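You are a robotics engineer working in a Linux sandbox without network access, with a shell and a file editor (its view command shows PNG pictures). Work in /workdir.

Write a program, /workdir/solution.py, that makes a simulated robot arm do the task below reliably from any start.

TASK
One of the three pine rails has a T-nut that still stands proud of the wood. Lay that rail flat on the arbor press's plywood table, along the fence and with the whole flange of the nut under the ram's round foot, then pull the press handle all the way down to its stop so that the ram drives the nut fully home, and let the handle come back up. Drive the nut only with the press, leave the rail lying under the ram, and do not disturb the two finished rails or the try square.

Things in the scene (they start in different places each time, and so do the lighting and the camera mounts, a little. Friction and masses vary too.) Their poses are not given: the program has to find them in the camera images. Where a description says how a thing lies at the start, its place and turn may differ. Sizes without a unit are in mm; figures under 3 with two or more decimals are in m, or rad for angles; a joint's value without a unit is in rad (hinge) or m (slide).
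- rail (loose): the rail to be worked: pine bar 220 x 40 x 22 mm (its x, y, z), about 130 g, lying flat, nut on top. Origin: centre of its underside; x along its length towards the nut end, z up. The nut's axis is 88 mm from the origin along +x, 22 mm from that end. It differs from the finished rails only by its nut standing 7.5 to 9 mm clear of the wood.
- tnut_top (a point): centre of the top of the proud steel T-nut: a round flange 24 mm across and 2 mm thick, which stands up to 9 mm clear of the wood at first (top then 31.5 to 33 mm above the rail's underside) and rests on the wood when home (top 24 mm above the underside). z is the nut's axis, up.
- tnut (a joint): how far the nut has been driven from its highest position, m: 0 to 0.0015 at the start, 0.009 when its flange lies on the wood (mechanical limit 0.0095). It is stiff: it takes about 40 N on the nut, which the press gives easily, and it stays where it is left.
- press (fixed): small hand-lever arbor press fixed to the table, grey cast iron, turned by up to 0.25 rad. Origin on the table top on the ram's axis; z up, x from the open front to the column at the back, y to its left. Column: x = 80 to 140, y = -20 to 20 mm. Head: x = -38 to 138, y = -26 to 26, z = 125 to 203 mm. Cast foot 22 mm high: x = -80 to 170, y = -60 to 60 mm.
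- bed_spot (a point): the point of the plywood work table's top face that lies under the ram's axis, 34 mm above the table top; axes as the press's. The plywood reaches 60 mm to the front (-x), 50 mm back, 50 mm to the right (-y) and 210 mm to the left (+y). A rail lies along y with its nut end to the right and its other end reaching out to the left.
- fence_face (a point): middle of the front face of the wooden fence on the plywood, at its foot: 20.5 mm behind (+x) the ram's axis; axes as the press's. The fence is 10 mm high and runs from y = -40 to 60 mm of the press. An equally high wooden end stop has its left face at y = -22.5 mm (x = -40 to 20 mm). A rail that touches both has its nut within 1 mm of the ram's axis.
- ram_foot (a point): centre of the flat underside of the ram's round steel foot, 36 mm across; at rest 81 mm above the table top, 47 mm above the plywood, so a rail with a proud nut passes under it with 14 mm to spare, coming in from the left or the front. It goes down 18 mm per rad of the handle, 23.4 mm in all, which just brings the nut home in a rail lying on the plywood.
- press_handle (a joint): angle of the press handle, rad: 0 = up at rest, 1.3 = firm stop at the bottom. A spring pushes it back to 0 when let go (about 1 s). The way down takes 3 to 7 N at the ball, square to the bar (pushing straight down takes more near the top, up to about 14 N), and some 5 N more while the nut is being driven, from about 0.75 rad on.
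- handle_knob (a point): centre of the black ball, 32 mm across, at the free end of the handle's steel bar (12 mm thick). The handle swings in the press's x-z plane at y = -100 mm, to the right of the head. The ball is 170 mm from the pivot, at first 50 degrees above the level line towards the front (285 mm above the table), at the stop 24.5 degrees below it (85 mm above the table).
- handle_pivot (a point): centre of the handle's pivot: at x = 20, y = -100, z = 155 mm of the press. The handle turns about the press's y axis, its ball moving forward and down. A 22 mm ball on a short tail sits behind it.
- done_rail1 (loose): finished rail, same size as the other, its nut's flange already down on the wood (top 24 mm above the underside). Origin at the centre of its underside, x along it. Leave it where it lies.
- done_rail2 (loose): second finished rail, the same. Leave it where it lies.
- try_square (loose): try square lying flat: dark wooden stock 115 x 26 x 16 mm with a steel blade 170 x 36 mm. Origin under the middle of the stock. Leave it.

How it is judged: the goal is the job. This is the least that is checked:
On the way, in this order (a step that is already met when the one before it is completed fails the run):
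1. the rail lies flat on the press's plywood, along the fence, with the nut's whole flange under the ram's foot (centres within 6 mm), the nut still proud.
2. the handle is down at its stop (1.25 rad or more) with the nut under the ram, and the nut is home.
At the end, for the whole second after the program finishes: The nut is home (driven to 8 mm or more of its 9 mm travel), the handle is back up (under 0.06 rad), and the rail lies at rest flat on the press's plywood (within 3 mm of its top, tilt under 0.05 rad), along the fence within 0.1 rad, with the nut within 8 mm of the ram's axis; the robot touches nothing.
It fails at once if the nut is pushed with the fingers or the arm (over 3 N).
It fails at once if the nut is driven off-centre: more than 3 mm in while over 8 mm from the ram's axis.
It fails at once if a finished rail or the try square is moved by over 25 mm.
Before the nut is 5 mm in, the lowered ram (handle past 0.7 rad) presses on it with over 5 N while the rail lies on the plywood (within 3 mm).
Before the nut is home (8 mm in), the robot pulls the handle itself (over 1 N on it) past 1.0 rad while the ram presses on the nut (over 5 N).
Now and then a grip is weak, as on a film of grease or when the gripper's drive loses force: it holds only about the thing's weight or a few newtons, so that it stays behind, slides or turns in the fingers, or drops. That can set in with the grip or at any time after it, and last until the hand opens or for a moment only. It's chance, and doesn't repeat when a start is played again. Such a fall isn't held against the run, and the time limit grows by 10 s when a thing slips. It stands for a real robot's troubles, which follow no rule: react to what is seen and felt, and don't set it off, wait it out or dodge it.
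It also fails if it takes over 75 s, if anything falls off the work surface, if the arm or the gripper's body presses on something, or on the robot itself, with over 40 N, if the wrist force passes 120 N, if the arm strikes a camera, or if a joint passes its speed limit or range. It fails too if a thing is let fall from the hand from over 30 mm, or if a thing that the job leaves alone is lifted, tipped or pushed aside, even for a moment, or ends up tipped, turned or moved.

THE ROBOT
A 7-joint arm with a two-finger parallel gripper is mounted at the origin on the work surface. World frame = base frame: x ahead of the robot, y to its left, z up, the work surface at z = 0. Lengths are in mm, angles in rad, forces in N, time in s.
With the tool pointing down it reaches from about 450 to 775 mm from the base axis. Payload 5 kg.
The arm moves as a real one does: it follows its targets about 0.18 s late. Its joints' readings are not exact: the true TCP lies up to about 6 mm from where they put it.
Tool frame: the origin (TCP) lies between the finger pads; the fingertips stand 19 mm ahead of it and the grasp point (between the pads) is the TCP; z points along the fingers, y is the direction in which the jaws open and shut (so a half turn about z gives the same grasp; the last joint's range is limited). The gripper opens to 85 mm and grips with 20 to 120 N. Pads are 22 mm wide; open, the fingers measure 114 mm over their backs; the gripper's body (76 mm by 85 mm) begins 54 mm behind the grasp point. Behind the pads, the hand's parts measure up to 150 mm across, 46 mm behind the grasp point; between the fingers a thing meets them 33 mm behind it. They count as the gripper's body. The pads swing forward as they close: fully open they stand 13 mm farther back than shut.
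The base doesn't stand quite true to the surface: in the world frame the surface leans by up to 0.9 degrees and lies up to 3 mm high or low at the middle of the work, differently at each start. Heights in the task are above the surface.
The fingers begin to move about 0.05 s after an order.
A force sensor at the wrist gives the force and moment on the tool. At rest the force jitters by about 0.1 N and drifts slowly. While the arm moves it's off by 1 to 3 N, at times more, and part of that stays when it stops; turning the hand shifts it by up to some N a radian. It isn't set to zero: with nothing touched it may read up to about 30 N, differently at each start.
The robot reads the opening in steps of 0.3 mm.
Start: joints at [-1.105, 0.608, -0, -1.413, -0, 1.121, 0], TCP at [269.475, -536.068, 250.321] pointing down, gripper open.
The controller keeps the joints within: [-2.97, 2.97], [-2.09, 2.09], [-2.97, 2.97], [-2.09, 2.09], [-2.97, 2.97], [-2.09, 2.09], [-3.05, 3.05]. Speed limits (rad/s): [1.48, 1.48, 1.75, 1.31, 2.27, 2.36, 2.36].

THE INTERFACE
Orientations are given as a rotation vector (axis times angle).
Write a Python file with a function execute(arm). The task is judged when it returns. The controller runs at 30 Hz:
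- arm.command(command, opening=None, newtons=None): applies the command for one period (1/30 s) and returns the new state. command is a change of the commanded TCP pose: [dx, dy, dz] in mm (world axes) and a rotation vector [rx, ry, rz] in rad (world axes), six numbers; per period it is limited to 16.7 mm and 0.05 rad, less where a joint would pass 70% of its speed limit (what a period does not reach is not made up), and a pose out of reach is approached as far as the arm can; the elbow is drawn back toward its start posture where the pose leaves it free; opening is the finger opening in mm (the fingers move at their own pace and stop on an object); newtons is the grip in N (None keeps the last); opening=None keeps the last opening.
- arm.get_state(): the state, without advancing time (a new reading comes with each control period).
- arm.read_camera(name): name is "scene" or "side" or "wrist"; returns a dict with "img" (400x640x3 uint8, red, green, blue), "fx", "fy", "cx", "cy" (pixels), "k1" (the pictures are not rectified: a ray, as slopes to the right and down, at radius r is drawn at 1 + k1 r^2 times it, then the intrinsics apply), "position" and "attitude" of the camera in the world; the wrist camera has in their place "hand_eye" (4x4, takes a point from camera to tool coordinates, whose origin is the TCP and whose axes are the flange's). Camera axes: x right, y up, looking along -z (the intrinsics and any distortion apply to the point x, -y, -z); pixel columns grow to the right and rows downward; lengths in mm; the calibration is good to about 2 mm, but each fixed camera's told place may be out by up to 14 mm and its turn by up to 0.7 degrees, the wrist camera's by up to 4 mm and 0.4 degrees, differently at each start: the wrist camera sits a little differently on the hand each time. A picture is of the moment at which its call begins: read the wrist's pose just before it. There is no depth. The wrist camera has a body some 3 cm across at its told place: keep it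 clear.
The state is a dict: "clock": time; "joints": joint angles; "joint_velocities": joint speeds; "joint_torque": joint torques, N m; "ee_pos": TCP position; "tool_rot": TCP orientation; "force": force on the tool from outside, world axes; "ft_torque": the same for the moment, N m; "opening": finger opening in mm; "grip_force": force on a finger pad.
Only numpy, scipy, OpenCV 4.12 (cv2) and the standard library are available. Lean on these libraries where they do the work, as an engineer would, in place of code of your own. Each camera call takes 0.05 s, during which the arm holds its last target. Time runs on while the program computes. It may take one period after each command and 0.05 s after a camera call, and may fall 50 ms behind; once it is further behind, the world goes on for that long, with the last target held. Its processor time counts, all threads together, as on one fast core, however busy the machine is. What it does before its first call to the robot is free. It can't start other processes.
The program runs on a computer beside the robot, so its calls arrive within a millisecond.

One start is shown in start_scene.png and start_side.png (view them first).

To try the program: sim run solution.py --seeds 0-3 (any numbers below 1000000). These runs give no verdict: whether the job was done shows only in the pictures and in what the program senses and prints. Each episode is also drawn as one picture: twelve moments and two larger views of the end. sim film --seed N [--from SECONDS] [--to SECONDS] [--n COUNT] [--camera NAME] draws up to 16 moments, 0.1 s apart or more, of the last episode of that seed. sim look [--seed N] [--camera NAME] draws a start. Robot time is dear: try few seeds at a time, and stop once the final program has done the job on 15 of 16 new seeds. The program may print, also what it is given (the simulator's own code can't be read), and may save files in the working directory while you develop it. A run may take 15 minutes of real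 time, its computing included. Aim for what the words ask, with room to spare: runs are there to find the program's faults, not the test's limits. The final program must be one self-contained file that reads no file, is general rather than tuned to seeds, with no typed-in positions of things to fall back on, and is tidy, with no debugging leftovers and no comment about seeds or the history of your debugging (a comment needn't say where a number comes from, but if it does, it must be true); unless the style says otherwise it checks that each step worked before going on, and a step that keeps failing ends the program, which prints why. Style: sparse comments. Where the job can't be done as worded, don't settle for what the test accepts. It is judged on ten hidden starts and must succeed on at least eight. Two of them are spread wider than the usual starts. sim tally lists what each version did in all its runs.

View /workdir/start_scene.png

View /workdir/start_side.png

```bash
cd /workdir; ls -la; sim --help; sim run --help; sim look --help; sim film --help; python3 -V; nproc
```

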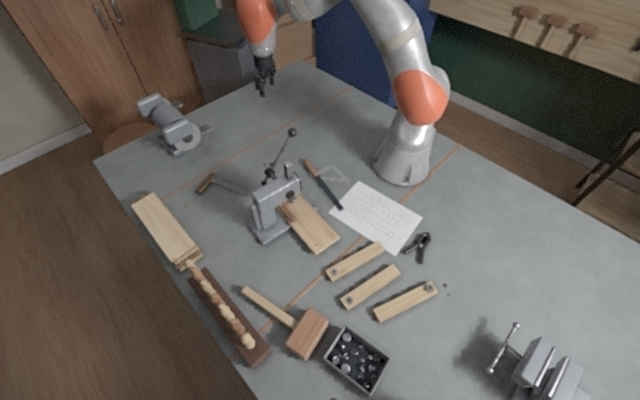

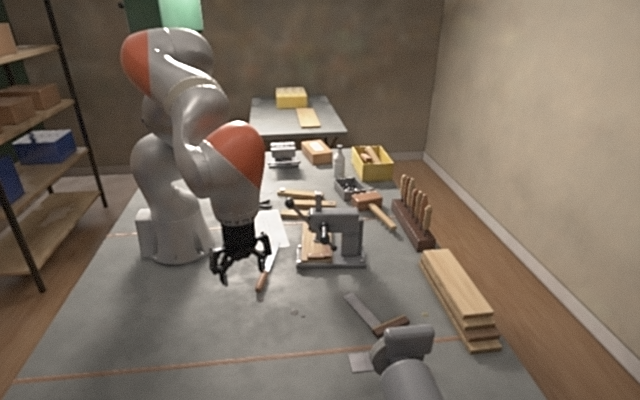

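```text
total 716
drwxr-xr-x  3 agent agent   4096 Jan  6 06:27 .
drwxr-xr-x 23 root  root    4096 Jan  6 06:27 ..
drwxr-xr-x  2 agent agent   4096 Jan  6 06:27 pics
-rw-r--r--  1 agent agent 356749 Jan  1  1970 start_scene.png
-rw-r--r--  1 agent agent 359742 Jan  1  1970 start_side.png
usage: sim [-h] {run,look,film,tally} ...

positional arguments:
  {run,look,film,tally}

options:
  -h, --help            show this help message and exit
usage: sim run [-h] [--seeds SEEDS] [--film] program

positional arguments:
  program

options:
  -h, --help     show this help message and exit
  --seeds SEEDS
  --film
usage: sim look [-h] [--seed SEED] [--camera CAMERA]

options:
  -h, --help       show this help message and exit
  --seed SEED
  --camera CAMERA
usage: sim film [-h] [--seed SEED] [--from START] [--to STOP] [--n N]
                [--camera CAMERA]

options:
  -h, --help       show this help message and exit
  --seed SEED
  --from START
  --to STOP
  --n N
  --camera CAMERA
Python 3.13.15
4
```

```bash
cd /workdir; for s in 0 1 2 3 4 5; do sim look --seed $s; done; sim look --seed 0 --camera wrist; ls pics; sim tally; python3 -c "import cv2,scipy,numpy;print(cv2.__version__,scipy.__version__,numpy.__version__)"; python3 -c "import matplotlib"
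```

```text
picture: /workdir/pics/look_1.png
picture: /workdir/pics/look_2.png
picture: /workdir/pics/look_3.png
picture: /workdir/pics/look_4.png
picture: /workdir/pics/look_5.png
picture: /workdir/pics/look_6.png
picture: /workdir/pics/look_7.png
look_1.png
look_2.png
look_3.png
look_4.png
look_5.png
look_6.png
look_7.png
no runs yet
4.12.0 1.16.1 2.3.5
Traceback (most recent call last):
  File "<string>", line 1, in <module>
    import matplotlib
ModuleNotFoundError: No module named 'matplotlib'
```

```bash
cd /workdir; python3 -c "
import cv2,numpy as np
I=[cv2.imread(f'pics/look_{i}.png') for i in range(1,8)]
print([i.shape for i in I])
cv2.imwrite('m.png',np.vstack([np.hstack(I[0:2]),np.hstack(I[2:4]),np.hstack(I[4:6])]))
"
```

View /workdir/m.png

View /workdir/pics/look_7.png

```text
[(400, 640, 3), (400, 640, 3), (400, 640, 3), (400, 640, 3), (400, 640, 3), (400, 640, 3), (400, 640, 3)]
```

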